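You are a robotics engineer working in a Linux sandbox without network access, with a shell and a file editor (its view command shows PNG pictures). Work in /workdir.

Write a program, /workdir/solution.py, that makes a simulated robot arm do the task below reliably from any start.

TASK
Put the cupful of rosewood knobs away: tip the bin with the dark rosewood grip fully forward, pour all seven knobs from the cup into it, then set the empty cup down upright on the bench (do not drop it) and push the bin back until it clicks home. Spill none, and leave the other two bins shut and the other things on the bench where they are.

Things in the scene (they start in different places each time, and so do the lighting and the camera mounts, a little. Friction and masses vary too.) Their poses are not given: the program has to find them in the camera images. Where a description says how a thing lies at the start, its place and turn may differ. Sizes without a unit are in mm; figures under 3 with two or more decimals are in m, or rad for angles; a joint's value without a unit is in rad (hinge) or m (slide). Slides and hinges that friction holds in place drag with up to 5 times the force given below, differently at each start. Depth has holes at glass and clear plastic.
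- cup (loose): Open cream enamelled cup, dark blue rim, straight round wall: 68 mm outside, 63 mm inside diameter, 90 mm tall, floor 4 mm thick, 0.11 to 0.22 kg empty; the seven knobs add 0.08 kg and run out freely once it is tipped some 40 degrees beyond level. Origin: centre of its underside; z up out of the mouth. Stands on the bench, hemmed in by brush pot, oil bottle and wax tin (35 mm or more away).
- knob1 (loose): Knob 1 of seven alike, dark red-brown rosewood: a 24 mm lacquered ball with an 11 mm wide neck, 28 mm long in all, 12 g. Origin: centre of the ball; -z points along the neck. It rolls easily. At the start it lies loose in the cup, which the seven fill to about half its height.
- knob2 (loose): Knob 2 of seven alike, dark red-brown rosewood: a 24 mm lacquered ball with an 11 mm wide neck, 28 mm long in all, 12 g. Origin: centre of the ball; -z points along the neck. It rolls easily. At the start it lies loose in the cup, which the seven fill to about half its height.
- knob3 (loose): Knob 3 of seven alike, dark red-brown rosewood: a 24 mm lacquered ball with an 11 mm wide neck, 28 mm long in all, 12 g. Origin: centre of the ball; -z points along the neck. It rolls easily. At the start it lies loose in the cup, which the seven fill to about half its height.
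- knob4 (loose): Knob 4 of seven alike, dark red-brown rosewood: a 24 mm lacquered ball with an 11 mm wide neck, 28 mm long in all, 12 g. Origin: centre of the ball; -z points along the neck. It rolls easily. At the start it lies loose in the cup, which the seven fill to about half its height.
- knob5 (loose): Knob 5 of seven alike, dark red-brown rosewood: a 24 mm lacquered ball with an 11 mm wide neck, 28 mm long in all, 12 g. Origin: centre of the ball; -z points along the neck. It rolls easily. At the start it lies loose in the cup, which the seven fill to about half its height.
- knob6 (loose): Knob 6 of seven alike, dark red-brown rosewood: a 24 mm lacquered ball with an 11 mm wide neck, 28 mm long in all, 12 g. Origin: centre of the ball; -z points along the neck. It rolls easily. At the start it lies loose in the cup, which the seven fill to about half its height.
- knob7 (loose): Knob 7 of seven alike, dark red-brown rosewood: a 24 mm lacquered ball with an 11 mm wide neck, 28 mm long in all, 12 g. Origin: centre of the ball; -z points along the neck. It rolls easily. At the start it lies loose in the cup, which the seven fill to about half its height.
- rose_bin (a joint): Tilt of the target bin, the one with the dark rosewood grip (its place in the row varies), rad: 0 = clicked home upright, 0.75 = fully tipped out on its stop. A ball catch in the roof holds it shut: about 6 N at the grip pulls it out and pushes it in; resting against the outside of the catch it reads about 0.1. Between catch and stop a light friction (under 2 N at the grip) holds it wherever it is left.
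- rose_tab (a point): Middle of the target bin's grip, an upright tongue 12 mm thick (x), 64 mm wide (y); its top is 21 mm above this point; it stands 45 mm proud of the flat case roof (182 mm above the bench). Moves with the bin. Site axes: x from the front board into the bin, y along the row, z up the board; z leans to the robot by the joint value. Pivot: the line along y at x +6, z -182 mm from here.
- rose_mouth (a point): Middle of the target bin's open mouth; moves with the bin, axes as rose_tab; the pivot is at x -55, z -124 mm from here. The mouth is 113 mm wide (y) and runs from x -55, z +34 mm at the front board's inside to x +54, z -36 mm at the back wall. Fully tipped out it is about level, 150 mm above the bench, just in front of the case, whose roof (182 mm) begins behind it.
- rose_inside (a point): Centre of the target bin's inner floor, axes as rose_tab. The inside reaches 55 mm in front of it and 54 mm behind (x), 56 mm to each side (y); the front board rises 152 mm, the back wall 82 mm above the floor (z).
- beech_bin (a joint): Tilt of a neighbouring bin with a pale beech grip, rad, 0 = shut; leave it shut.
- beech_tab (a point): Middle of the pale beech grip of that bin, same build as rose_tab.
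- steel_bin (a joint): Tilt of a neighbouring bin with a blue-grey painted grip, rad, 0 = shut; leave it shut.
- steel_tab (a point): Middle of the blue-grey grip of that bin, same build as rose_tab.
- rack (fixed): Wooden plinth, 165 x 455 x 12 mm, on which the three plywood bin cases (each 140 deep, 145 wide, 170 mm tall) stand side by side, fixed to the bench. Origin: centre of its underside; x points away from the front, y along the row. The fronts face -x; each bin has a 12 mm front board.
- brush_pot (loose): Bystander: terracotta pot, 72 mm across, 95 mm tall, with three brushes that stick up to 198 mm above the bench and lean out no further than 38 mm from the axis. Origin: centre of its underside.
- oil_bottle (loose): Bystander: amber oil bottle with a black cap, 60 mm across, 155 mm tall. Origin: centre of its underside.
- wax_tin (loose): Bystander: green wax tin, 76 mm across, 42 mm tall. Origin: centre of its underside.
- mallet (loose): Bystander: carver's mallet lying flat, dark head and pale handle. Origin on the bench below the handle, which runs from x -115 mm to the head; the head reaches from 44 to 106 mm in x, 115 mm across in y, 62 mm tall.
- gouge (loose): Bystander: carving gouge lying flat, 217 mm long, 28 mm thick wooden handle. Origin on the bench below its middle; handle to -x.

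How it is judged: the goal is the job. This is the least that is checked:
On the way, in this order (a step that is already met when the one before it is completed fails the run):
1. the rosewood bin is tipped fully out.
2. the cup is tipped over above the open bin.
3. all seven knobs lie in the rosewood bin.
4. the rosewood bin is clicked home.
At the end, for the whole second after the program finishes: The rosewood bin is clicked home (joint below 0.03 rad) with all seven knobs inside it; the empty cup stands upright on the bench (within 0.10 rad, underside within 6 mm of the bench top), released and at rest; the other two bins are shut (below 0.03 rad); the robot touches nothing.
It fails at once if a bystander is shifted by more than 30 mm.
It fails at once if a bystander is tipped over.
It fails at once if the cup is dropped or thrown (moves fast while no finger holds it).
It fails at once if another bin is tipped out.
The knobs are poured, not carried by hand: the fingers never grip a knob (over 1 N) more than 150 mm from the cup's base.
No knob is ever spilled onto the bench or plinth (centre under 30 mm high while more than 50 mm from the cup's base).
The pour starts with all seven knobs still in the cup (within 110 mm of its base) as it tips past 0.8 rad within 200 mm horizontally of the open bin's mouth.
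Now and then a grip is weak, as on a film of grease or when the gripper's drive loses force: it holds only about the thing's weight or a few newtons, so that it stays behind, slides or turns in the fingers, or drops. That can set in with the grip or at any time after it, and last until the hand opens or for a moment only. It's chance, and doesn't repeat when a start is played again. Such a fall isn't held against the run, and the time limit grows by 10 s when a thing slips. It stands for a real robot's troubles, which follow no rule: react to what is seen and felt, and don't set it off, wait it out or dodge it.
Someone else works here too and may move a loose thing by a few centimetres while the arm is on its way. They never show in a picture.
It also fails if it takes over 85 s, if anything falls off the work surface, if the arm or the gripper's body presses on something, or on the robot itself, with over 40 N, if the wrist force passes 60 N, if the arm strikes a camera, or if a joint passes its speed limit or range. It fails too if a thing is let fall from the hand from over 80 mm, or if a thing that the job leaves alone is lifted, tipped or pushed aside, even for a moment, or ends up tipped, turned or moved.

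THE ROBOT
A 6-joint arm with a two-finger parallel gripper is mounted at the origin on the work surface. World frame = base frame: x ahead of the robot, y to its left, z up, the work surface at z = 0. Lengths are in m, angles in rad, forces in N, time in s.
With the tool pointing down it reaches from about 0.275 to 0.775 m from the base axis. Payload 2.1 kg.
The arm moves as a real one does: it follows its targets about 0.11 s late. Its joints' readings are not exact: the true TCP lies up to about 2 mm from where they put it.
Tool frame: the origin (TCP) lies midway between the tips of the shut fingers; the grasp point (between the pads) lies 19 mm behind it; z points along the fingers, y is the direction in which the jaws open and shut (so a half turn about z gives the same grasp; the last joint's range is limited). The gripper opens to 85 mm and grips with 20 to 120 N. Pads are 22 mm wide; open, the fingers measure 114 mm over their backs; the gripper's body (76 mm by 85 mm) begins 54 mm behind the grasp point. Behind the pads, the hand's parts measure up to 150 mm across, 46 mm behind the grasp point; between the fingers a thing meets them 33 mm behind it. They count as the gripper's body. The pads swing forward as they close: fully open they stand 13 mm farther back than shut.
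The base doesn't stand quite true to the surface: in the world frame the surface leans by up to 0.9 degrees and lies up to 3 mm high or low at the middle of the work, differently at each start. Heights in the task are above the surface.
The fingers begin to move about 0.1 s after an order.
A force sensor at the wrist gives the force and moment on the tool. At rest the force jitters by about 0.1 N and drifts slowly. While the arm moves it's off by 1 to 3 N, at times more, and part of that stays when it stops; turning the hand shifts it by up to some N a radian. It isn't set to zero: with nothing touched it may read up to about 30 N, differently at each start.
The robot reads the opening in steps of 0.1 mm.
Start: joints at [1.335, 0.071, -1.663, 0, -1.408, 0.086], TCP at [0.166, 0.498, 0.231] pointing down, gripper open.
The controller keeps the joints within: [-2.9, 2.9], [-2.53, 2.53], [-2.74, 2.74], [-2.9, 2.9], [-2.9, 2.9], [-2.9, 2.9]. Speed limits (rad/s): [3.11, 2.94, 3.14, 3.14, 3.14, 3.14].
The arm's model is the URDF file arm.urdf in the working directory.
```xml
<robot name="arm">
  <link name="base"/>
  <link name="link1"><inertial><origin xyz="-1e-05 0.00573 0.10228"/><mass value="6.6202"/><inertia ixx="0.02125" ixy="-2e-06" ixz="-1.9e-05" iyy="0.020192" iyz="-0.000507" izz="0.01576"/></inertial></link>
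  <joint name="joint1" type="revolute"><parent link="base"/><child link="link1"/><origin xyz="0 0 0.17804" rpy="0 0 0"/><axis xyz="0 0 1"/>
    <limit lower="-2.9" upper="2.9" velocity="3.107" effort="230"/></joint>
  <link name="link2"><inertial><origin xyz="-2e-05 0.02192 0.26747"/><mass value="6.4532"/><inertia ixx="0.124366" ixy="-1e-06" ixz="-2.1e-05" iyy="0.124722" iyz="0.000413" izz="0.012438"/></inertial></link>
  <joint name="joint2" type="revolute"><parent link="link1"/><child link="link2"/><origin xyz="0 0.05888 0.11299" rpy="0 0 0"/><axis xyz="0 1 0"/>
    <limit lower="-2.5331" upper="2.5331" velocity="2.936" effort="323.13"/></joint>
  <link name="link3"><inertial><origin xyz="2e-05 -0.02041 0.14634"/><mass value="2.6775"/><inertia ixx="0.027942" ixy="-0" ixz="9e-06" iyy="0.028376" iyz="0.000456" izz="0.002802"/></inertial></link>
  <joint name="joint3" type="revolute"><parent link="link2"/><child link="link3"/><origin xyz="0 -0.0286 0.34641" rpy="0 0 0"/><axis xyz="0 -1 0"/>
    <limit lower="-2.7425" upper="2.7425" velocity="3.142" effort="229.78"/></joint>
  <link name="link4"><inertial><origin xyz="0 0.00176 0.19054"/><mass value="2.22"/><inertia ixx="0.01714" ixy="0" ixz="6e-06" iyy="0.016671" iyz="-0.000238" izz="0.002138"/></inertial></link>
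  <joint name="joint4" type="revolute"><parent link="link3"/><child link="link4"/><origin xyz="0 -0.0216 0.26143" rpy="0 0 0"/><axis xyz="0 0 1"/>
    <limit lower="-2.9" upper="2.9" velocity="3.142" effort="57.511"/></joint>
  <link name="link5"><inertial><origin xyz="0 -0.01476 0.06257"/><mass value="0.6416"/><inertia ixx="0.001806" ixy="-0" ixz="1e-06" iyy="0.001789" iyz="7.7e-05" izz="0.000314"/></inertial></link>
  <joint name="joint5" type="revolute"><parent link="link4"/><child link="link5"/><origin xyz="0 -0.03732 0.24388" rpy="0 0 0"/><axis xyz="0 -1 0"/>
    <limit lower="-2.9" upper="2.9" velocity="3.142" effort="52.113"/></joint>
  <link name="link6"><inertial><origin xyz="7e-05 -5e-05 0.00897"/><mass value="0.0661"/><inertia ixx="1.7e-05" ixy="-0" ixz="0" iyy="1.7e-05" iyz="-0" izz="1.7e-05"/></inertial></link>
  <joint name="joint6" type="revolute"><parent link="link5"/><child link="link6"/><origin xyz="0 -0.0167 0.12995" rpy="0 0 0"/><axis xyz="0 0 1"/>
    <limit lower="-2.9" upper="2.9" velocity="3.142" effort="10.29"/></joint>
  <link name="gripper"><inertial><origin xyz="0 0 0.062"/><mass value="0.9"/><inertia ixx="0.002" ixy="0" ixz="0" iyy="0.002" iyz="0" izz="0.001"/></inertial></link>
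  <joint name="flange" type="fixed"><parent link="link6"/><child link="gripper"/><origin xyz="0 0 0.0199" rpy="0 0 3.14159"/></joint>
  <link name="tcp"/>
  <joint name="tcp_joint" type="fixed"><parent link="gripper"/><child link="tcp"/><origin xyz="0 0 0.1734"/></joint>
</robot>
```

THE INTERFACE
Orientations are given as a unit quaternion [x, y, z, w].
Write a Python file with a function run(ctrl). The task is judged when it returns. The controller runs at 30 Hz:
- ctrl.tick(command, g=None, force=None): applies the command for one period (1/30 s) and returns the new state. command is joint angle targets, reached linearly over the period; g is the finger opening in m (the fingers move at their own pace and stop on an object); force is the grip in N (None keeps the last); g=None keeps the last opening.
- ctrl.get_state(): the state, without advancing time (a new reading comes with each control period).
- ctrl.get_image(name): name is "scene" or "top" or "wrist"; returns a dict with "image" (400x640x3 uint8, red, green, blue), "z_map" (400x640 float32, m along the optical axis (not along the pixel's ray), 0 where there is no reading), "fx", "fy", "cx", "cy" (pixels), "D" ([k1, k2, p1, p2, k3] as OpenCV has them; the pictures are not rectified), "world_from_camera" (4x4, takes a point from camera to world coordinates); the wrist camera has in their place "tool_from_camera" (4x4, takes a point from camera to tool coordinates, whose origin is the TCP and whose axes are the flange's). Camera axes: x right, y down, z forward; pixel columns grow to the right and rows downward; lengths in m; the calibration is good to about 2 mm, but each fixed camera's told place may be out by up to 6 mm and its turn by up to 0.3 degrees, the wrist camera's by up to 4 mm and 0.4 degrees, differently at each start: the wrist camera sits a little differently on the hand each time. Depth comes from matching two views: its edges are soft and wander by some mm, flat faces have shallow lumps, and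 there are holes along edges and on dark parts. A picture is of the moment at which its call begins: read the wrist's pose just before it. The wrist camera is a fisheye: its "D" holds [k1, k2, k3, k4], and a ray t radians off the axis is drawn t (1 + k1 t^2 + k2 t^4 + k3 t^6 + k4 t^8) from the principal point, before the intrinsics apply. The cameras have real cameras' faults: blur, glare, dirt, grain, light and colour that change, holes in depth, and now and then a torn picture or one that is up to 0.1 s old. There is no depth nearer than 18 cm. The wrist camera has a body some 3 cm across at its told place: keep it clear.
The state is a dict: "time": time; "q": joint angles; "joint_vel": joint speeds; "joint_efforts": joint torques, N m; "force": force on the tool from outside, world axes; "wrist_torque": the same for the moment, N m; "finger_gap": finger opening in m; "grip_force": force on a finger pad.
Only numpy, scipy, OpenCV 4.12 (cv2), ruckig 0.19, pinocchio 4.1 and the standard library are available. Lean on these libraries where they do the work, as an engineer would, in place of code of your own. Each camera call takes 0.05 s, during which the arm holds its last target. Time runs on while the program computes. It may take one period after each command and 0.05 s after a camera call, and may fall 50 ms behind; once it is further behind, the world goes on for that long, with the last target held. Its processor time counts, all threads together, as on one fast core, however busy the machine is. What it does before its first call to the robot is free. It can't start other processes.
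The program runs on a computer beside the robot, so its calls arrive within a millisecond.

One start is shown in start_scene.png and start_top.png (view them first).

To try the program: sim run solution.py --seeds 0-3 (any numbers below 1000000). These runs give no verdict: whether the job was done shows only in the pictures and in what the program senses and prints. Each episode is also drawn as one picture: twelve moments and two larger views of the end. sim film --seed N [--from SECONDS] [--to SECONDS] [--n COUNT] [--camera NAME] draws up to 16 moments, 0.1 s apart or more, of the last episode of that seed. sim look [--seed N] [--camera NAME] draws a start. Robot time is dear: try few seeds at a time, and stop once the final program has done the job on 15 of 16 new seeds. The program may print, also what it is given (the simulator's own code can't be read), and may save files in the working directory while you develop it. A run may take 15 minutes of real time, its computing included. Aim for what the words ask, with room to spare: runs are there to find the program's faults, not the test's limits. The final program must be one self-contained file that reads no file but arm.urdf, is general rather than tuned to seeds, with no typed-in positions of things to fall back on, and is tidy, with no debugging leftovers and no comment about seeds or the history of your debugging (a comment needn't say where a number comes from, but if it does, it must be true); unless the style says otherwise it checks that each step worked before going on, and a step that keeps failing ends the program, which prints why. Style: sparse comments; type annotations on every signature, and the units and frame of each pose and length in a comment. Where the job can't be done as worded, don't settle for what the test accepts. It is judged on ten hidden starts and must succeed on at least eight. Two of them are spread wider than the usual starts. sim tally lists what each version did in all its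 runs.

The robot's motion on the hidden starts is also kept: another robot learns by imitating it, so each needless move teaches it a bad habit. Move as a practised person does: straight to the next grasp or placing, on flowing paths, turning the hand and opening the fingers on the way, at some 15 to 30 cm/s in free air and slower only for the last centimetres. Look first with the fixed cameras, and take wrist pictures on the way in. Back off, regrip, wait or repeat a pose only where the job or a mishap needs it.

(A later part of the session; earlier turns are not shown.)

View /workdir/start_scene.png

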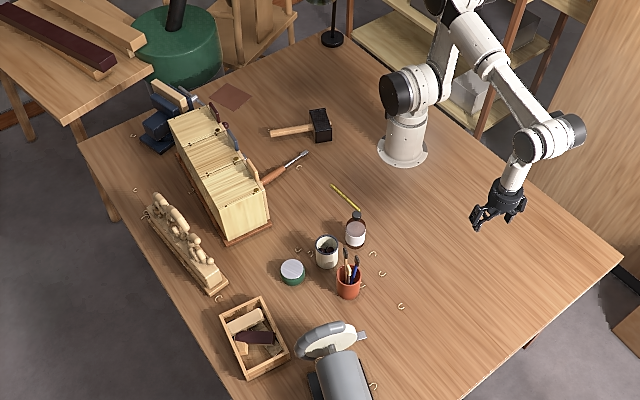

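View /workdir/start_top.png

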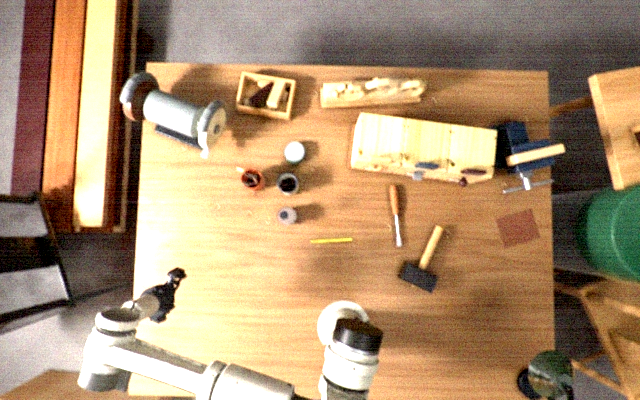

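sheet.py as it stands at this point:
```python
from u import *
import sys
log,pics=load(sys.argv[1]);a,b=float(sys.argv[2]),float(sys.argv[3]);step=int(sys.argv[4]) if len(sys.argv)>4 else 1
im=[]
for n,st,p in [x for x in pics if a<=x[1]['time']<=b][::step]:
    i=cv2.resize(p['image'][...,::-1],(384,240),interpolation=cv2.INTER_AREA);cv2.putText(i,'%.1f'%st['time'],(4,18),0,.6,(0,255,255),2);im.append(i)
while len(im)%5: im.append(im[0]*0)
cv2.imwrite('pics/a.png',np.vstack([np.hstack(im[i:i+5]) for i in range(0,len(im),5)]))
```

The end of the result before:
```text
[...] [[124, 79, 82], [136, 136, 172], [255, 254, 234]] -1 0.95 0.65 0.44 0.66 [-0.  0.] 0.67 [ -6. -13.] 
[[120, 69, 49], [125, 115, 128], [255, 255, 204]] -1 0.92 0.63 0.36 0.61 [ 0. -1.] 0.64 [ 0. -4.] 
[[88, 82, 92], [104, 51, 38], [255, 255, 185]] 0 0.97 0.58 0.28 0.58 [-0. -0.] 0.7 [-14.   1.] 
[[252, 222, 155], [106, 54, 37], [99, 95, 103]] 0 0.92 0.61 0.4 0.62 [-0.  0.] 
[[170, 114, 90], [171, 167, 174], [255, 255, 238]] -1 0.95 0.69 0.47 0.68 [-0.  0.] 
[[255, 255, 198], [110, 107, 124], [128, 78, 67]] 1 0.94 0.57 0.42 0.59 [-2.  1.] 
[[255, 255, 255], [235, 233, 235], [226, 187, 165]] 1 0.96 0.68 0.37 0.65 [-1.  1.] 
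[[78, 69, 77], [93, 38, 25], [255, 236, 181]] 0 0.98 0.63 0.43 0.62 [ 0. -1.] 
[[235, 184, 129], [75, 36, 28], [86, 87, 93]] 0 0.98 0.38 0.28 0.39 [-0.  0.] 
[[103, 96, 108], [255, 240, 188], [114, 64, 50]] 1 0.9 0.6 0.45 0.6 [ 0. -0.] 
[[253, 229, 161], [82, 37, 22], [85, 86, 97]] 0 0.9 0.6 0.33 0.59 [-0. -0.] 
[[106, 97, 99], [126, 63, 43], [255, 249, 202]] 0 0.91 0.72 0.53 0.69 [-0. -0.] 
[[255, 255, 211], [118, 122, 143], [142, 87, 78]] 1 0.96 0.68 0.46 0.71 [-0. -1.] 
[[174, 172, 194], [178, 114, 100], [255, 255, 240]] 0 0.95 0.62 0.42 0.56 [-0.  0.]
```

```bash
cd /workdir; grep -n -i -E "dbg|seed|PP\[" solution.py; python3 - <<'E'
import ast,re
s=open('solution.py').read();t=ast.parse(s)
for n in ast.walk(t):
    if isinstance(n,ast.FunctionDef):
        if n.returns is None or any(a.annotation is None and a.arg not in('self','cls') for a in n.args.args): print('ann',n.name)
for w in set(re.findall(r'\b[A-Z_]{4,}\b',s))|set(re.findall(r'def (\w+)',s)):
    if len(re.findall(r'\b'+w+r'\b',s))<2: print('unused',w)
print(len(s.splitlines()), re.findall(r'[^\n]\n\n(?:def|class) \w+',s), s.count('\n\n\n\n'))
E
sim run solution.py --seeds 100-107 | tee f1.txt | grep -v printed
```

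```text
unused INTER_LINEAR
unused BORDER_REPLICATE
unused MORPH_CLOSE
unused MORPH_OPEN
unused CC_STAT_AREA
1185 ['y\n\ndef turn', 's\n\nclass View', 's\n\ndef grid_search', 'n\n\nclass Robot', 'b\n\nclass Job'] 0
seed 100: ran (24.59 s, 0.57 s of it while the program computed)
  peaks (forces smoothed over 0.04 s; joint_speed as a share of its limit): {'wrist_N': 21.64, 'joint_speed': 0.5}
    Done: the cup is empty and standing, and the bin is shut.
seed 101: ran (25.35 s, 0.28 s of it while the program computed)
  peaks (forces smoothed over 0.04 s; joint_speed as a share of its limit): {'wrist_N': 22.33, 'joint_speed': 0.44}
    Done: the cup is empty and standing, and the bin is shut.
seed 102: ran (27.03 s, 0.27 s of it while the program computed)
  peaks (forces smoothed over 0.04 s; joint_speed as a share of its limit): {'wrist_N': 23.55, 'joint_speed': 0.43}
    Done: the cup is empty and standing, and the bin is shut.
seed 103: ran (24.96 s, 0.28 s of it while the program computed)
  peaks (forces smoothed over 0.04 s; joint_speed as a share of its limit): {'wrist_N': 23.66, 'joint_speed': 0.49}
    Done: the cup is empty and standing, and the bin is shut.
seed 104: ran (24.84 s, 0.38 s of it while the program computed)
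  peaks (forces smoothed over 0.04 s; joint_speed as a share of its limit): {'wrist_N': 24.97, 'joint_speed': 0.56}
    Done: the cup is empty and standing, and the bin is shut.
seed 105: ran (24.34 s, 0.28 s of it while the program computed)
  peaks (forces smoothed over 0.04 s; joint_speed as a share of its limit): {'wrist_N': 22.1, 'joint_speed': 0.44}
    Done: the cup is empty and standing, and the bin is shut.
seed 106: ran (25.75 s, 0.27 s of it while the program computed)
  peaks (forces smoothed over 0.04 s; joint_speed as a share of its limit): {'wrist_N': 23.61, 'joint_speed': 0.58}
    Done: the cup is empty and standing, and the bin is shut.
seed 107: ran (26.64 s, 0.26 s of it while the program computed)
  peaks (forces smoothed over 0.04 s; joint_speed as a share of its limit): {'wrist_N': 24.34, 'joint_speed': 0.63}
    Done: the cup is empty and standing, and the bin is shut.
seed 100 drawn, picture: /workdir/pics/film_44_100.png
seed 101 drawn, picture: /workdir/pics/film_44_101.png
seed 102 drawn, picture: /workdir/pics/film_44_102.png
seed 103 drawn, picture: /workdir/pics/film_44_103.png
seed 104 drawn, picture: /workdir/pics/film_44_104.png
seed 105 drawn, picture: /workdir/pics/film_44_105.png
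seed 106 drawn, picture: /workdir/pics/film_44_106.png
seed 107 drawn, picture: /workdir/pics/film_44_107.png
8 run
```

```bash
cd /workdir; cat > ver.py <<'E'
import re,sys,subprocess,cv2,numpy as np
t=open(sys.argv[1]).read();A=[];B=[]
for s,T in re.findall(r'seed (\d+): ran \(([\d.]+)',t):
    o=subprocess.run(f'sim film --seed {s} --from {float(T)-4.7:.1f} --to {float(T)-4.3:.1f} --n 2 --camera wrist',shell=True,capture_output=True,text=True).stdout
    im=cv2.imread(re.search(r'/workdir\S+png',o)[0]);print(im.shape,end='');cv2.imwrite(f'pics/w{s}.png',im)
    h,w=im.shape[:2];cv2.putText(im,s,(w//2-70,30),0,.9,(0,255,255),2);A.append(cv2.resize(((im/255)**.6*255).astype(np.uint8),(1000,int(1000*h/w))))
    f=cv2.imread(re.search(rf'/workdir\S+_{s}.png',t)[0]);a,b=f[:225,:300],f[450:675,900:1200]
    B.append(np.hstack([cv2.resize(cv2.absdiff(a,b)[30:210,30:250],(440,360))*2,f[720:1080,660:1160]]))
g=lambda L:np.vstack([np.hstack(L[i:i+2]) for i in range(0,len(L),2)])
cv2.imwrite('pics/a.png',g(A));cv2.imwrite('pics/b.png',g(B))
E
python3 ver.py f1.txt
```

View /workdir/pics/a.png

View /workdir/pics/b.png

```text
(450, 1200, 3)(450, 1200, 3)(450, 1200, 3)(450, 1200, 3)(450, 1200, 3)(450, 1200, 3)(450, 1200, 3)(450, 1200, 3)
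```

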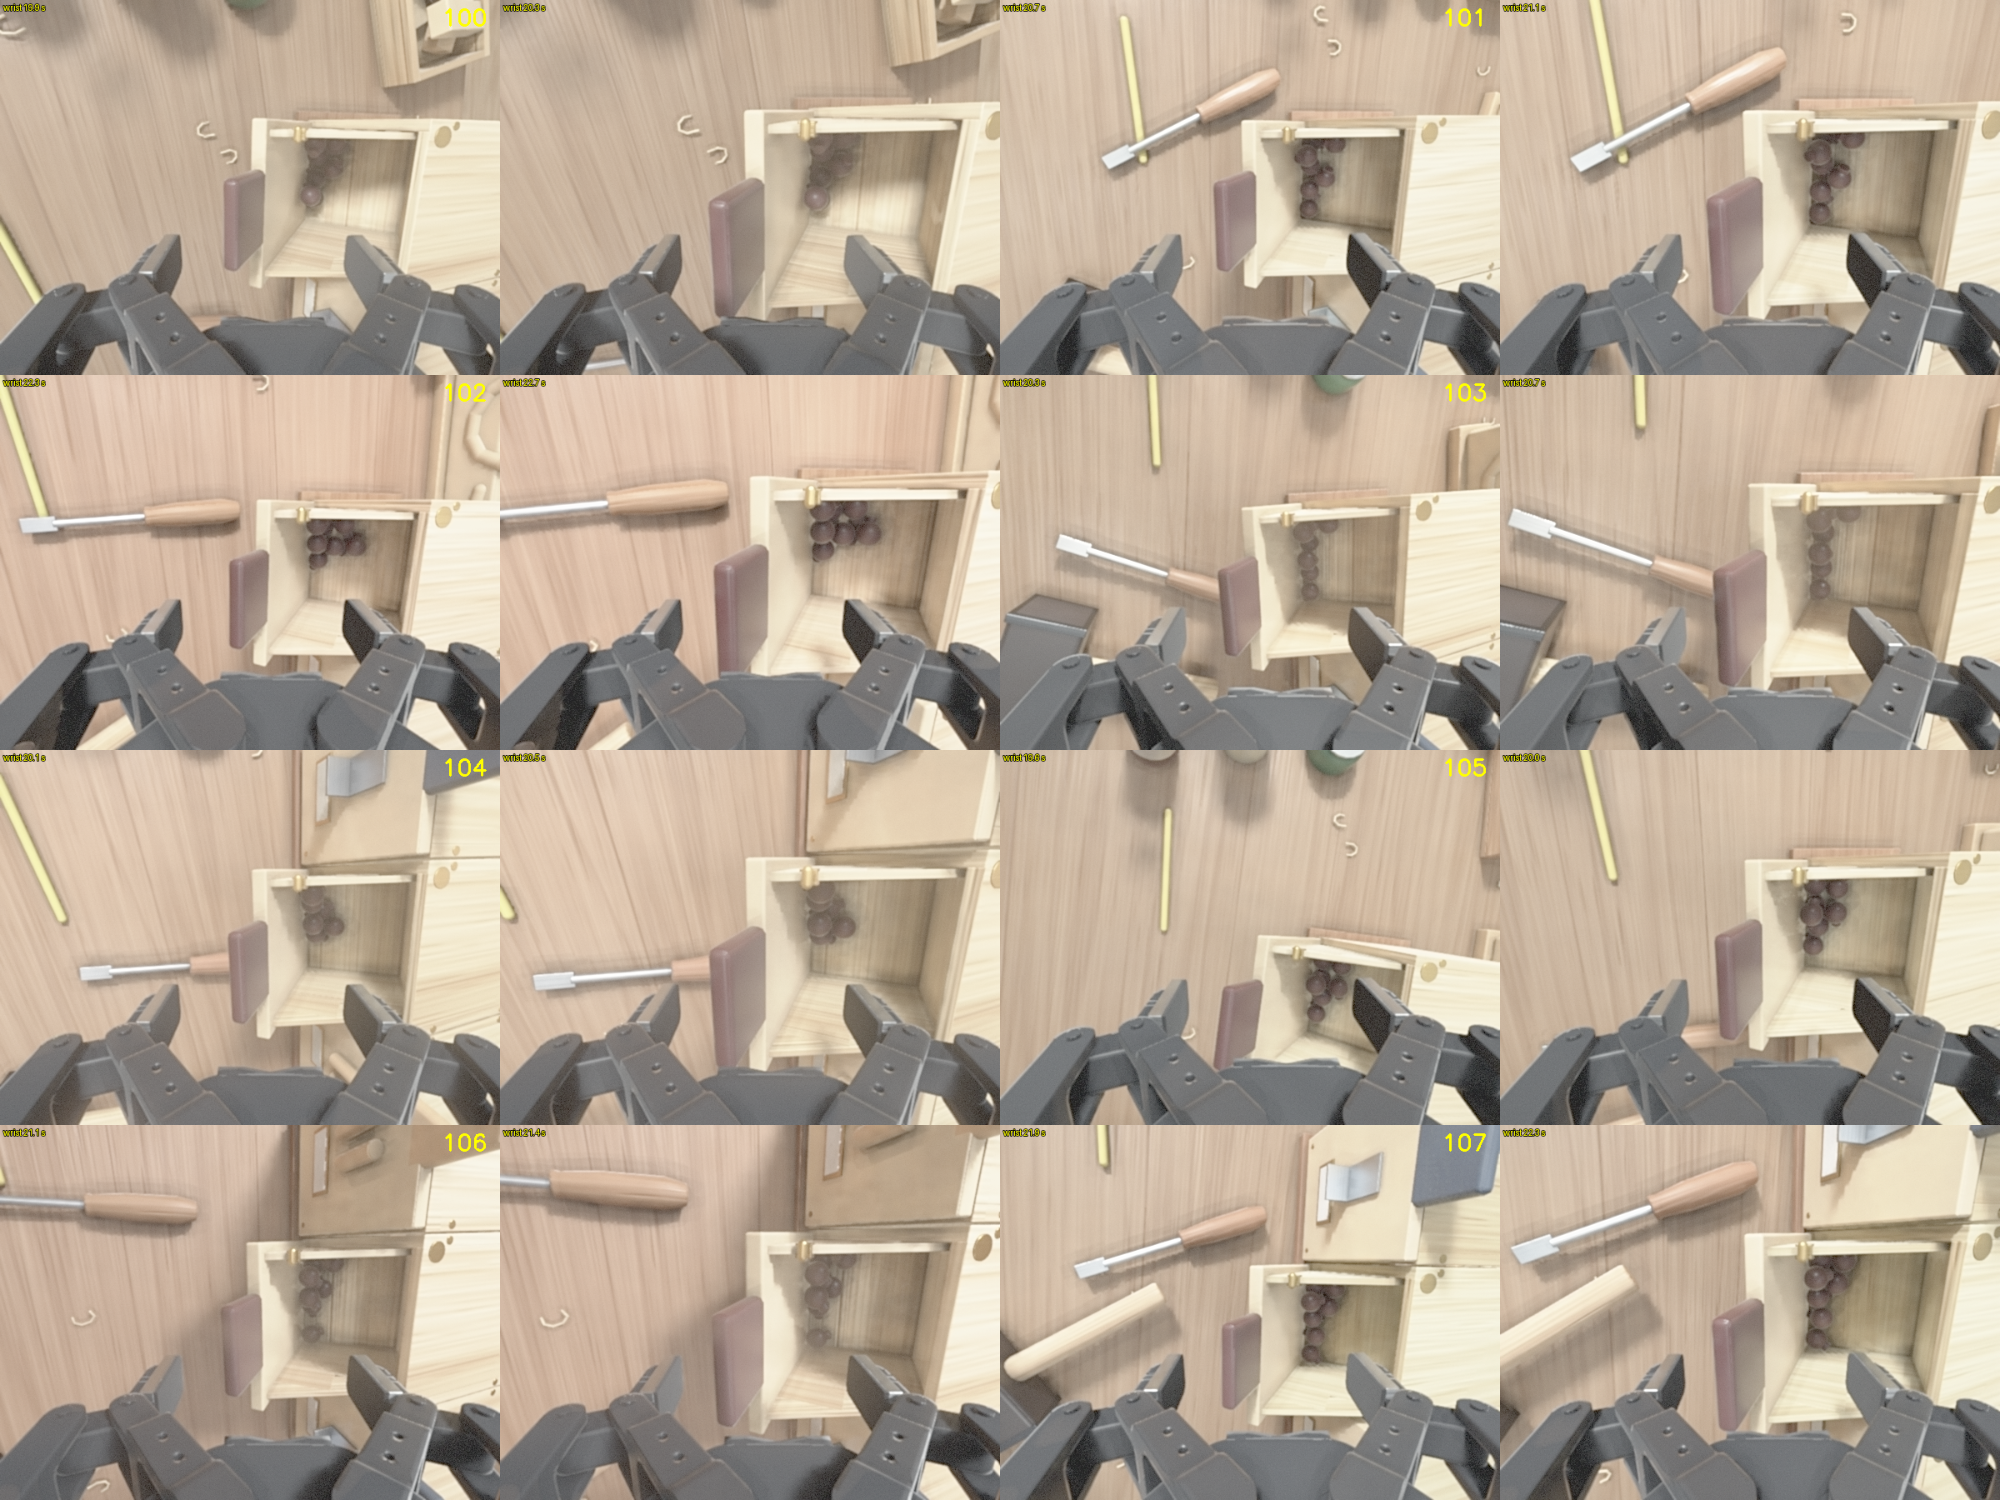

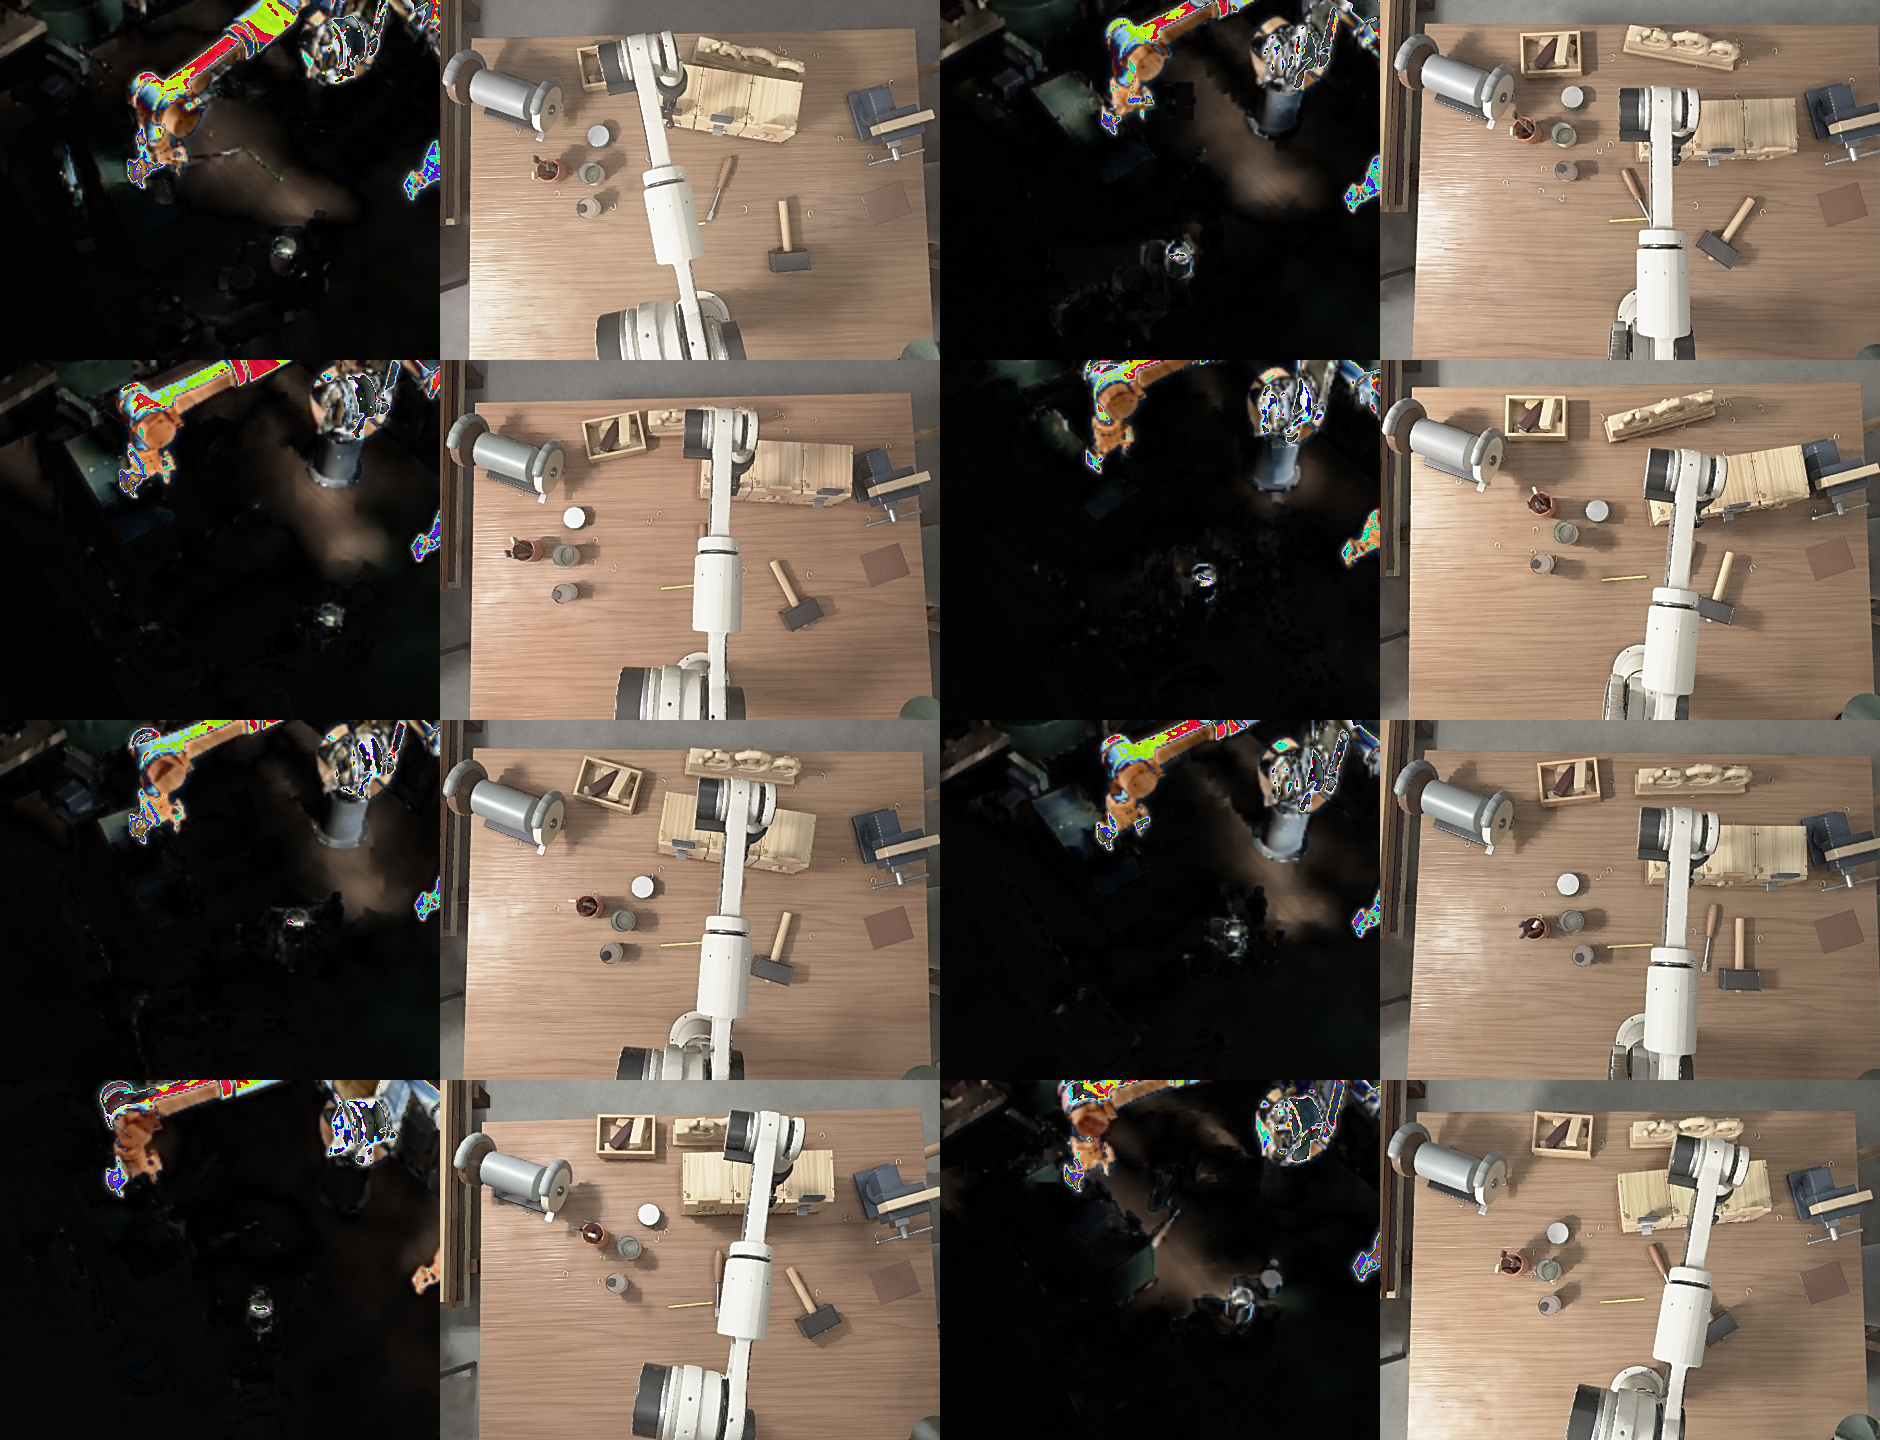

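```bash
cd /workdir; sim run solution.py --seeds 108-115 | tee f2.txt | grep -v -E "printed|drawn"; python3 ver.py f2.txt; sim tally | tail -8
```

View /workdir/pics/a.png

View /workdir/pics/b.png

```text
seed 108: ran (27.5 s, 0.27 s of it while the program computed)
  peaks (forces smoothed over 0.04 s; joint_speed as a share of its limit): {'wrist_N': 24.01, 'joint_speed': 0.63}
    Done: the cup is empty and standing, and the bin is shut.
seed 109: ran (27.03 s, 0.27 s of it while the program computed)
  peaks (forces smoothed over 0.04 s; joint_speed as a share of its limit): {'wrist_N': 25.32, 'joint_speed': 0.61}
    Done: the cup is empty and standing, and the bin is shut.
seed 110: ran (29.83 s, 0.27 s of it while the program computed)
  peaks (forces smoothed over 0.04 s; joint_speed as a share of its limit): {'wrist_N': 20.73, 'joint_speed': 0.63}
    Done: the cup is empty and standing, and the bin is shut.
seed 111: ran (25.83 s, 0.27 s of it while the program computed)
  peaks (forces smoothed over 0.04 s; joint_speed as a share of its limit): {'wrist_N': 23.61, 'joint_speed': 0.43}
    Done: the cup is empty and standing, and the bin is shut.
seed 112: ran (25.6 s, 0.23 s of it while the program computed)
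  peaks (forces smoothed over 0.04 s; joint_speed as a share of its limit): {'wrist_N': 25.38, 'joint_speed': 0.44}
    Done: the cup is empty and standing, and the bin is shut.
seed 113: ran (25.85 s, 0.27 s of it while the program computed)
  peaks (forces smoothed over 0.04 s; joint_speed as a share of its limit): {'wrist_N': 22.3, 'joint_speed': 0.62}
    Done: the cup is empty and standing, and the bin is shut.
seed 114: ran (25.75 s, 0.27 s of it while the program computed)
  peaks (forces smoothed over 0.04 s; joint_speed as a share of its limit): {'wrist_N': 23.17, 'joint_speed': 0.44}
    Done: the cup is empty and standing, and the bin is shut.
seed 115: ran (29.61 s, 0.28 s of it while the program computed)
  peaks (forces smoothed over 0.04 s; joint_speed as a share of its limit): {'wrist_N': 22.15, 'joint_speed': 0.63}
    Done: the cup is empty and standing, and the bin is shut.
8 run
(450, 1200, 3)(450, 1200, 3)(450, 1200, 3)(450, 1200, 3)(450, 1200, 3)(450, 1200, 3)(450, 1200, 3)(450, 1200, 3)version 7, dev.py: 6 runs, on seeds 11,14-18; peak wrist force 27 N, highest fall 113 mm, largest shift of a thing to be left alone 0 mm
version 8, fault.py: 1 runs, on seeds 14; peak wrist force 23 N, highest fall 88 mm, largest shift of a thing to be left alone 0 mm
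version 9, fault.py: 1 runs, on seeds 10; peak wrist force 12 N, highest fall 100 mm, largest shift of a thing to be left alone 12 mm
version 10, fault.py: 1 runs, on seeds 16; peak wrist force 23 N, highest fall 102 mm, largest shift of a thing to be left alone 0 mm
version 11, fault.py: 1 runs, on seeds 13; peak wrist force 13 N, highest fall 87 mm, largest shift of a thing to be left alone 0 mm
version 12, fault.py: 1 runs, on seeds 14; peak wrist force 23 N, highest fall 84 mm, largest shift of a thing to be left alone 0 mm
version 13, fault.py: 1 runs, on seeds 11; peak wrist force 22 N, highest fall 83 mm, largest shift of a thing to be left alone 0 mm
version 14, solution.py as it stands: 16 runs, on seeds 100-115; peak wrist force 25 N, highest fall 103 mm, largest shift of a thing to be left alone 0 mm
```

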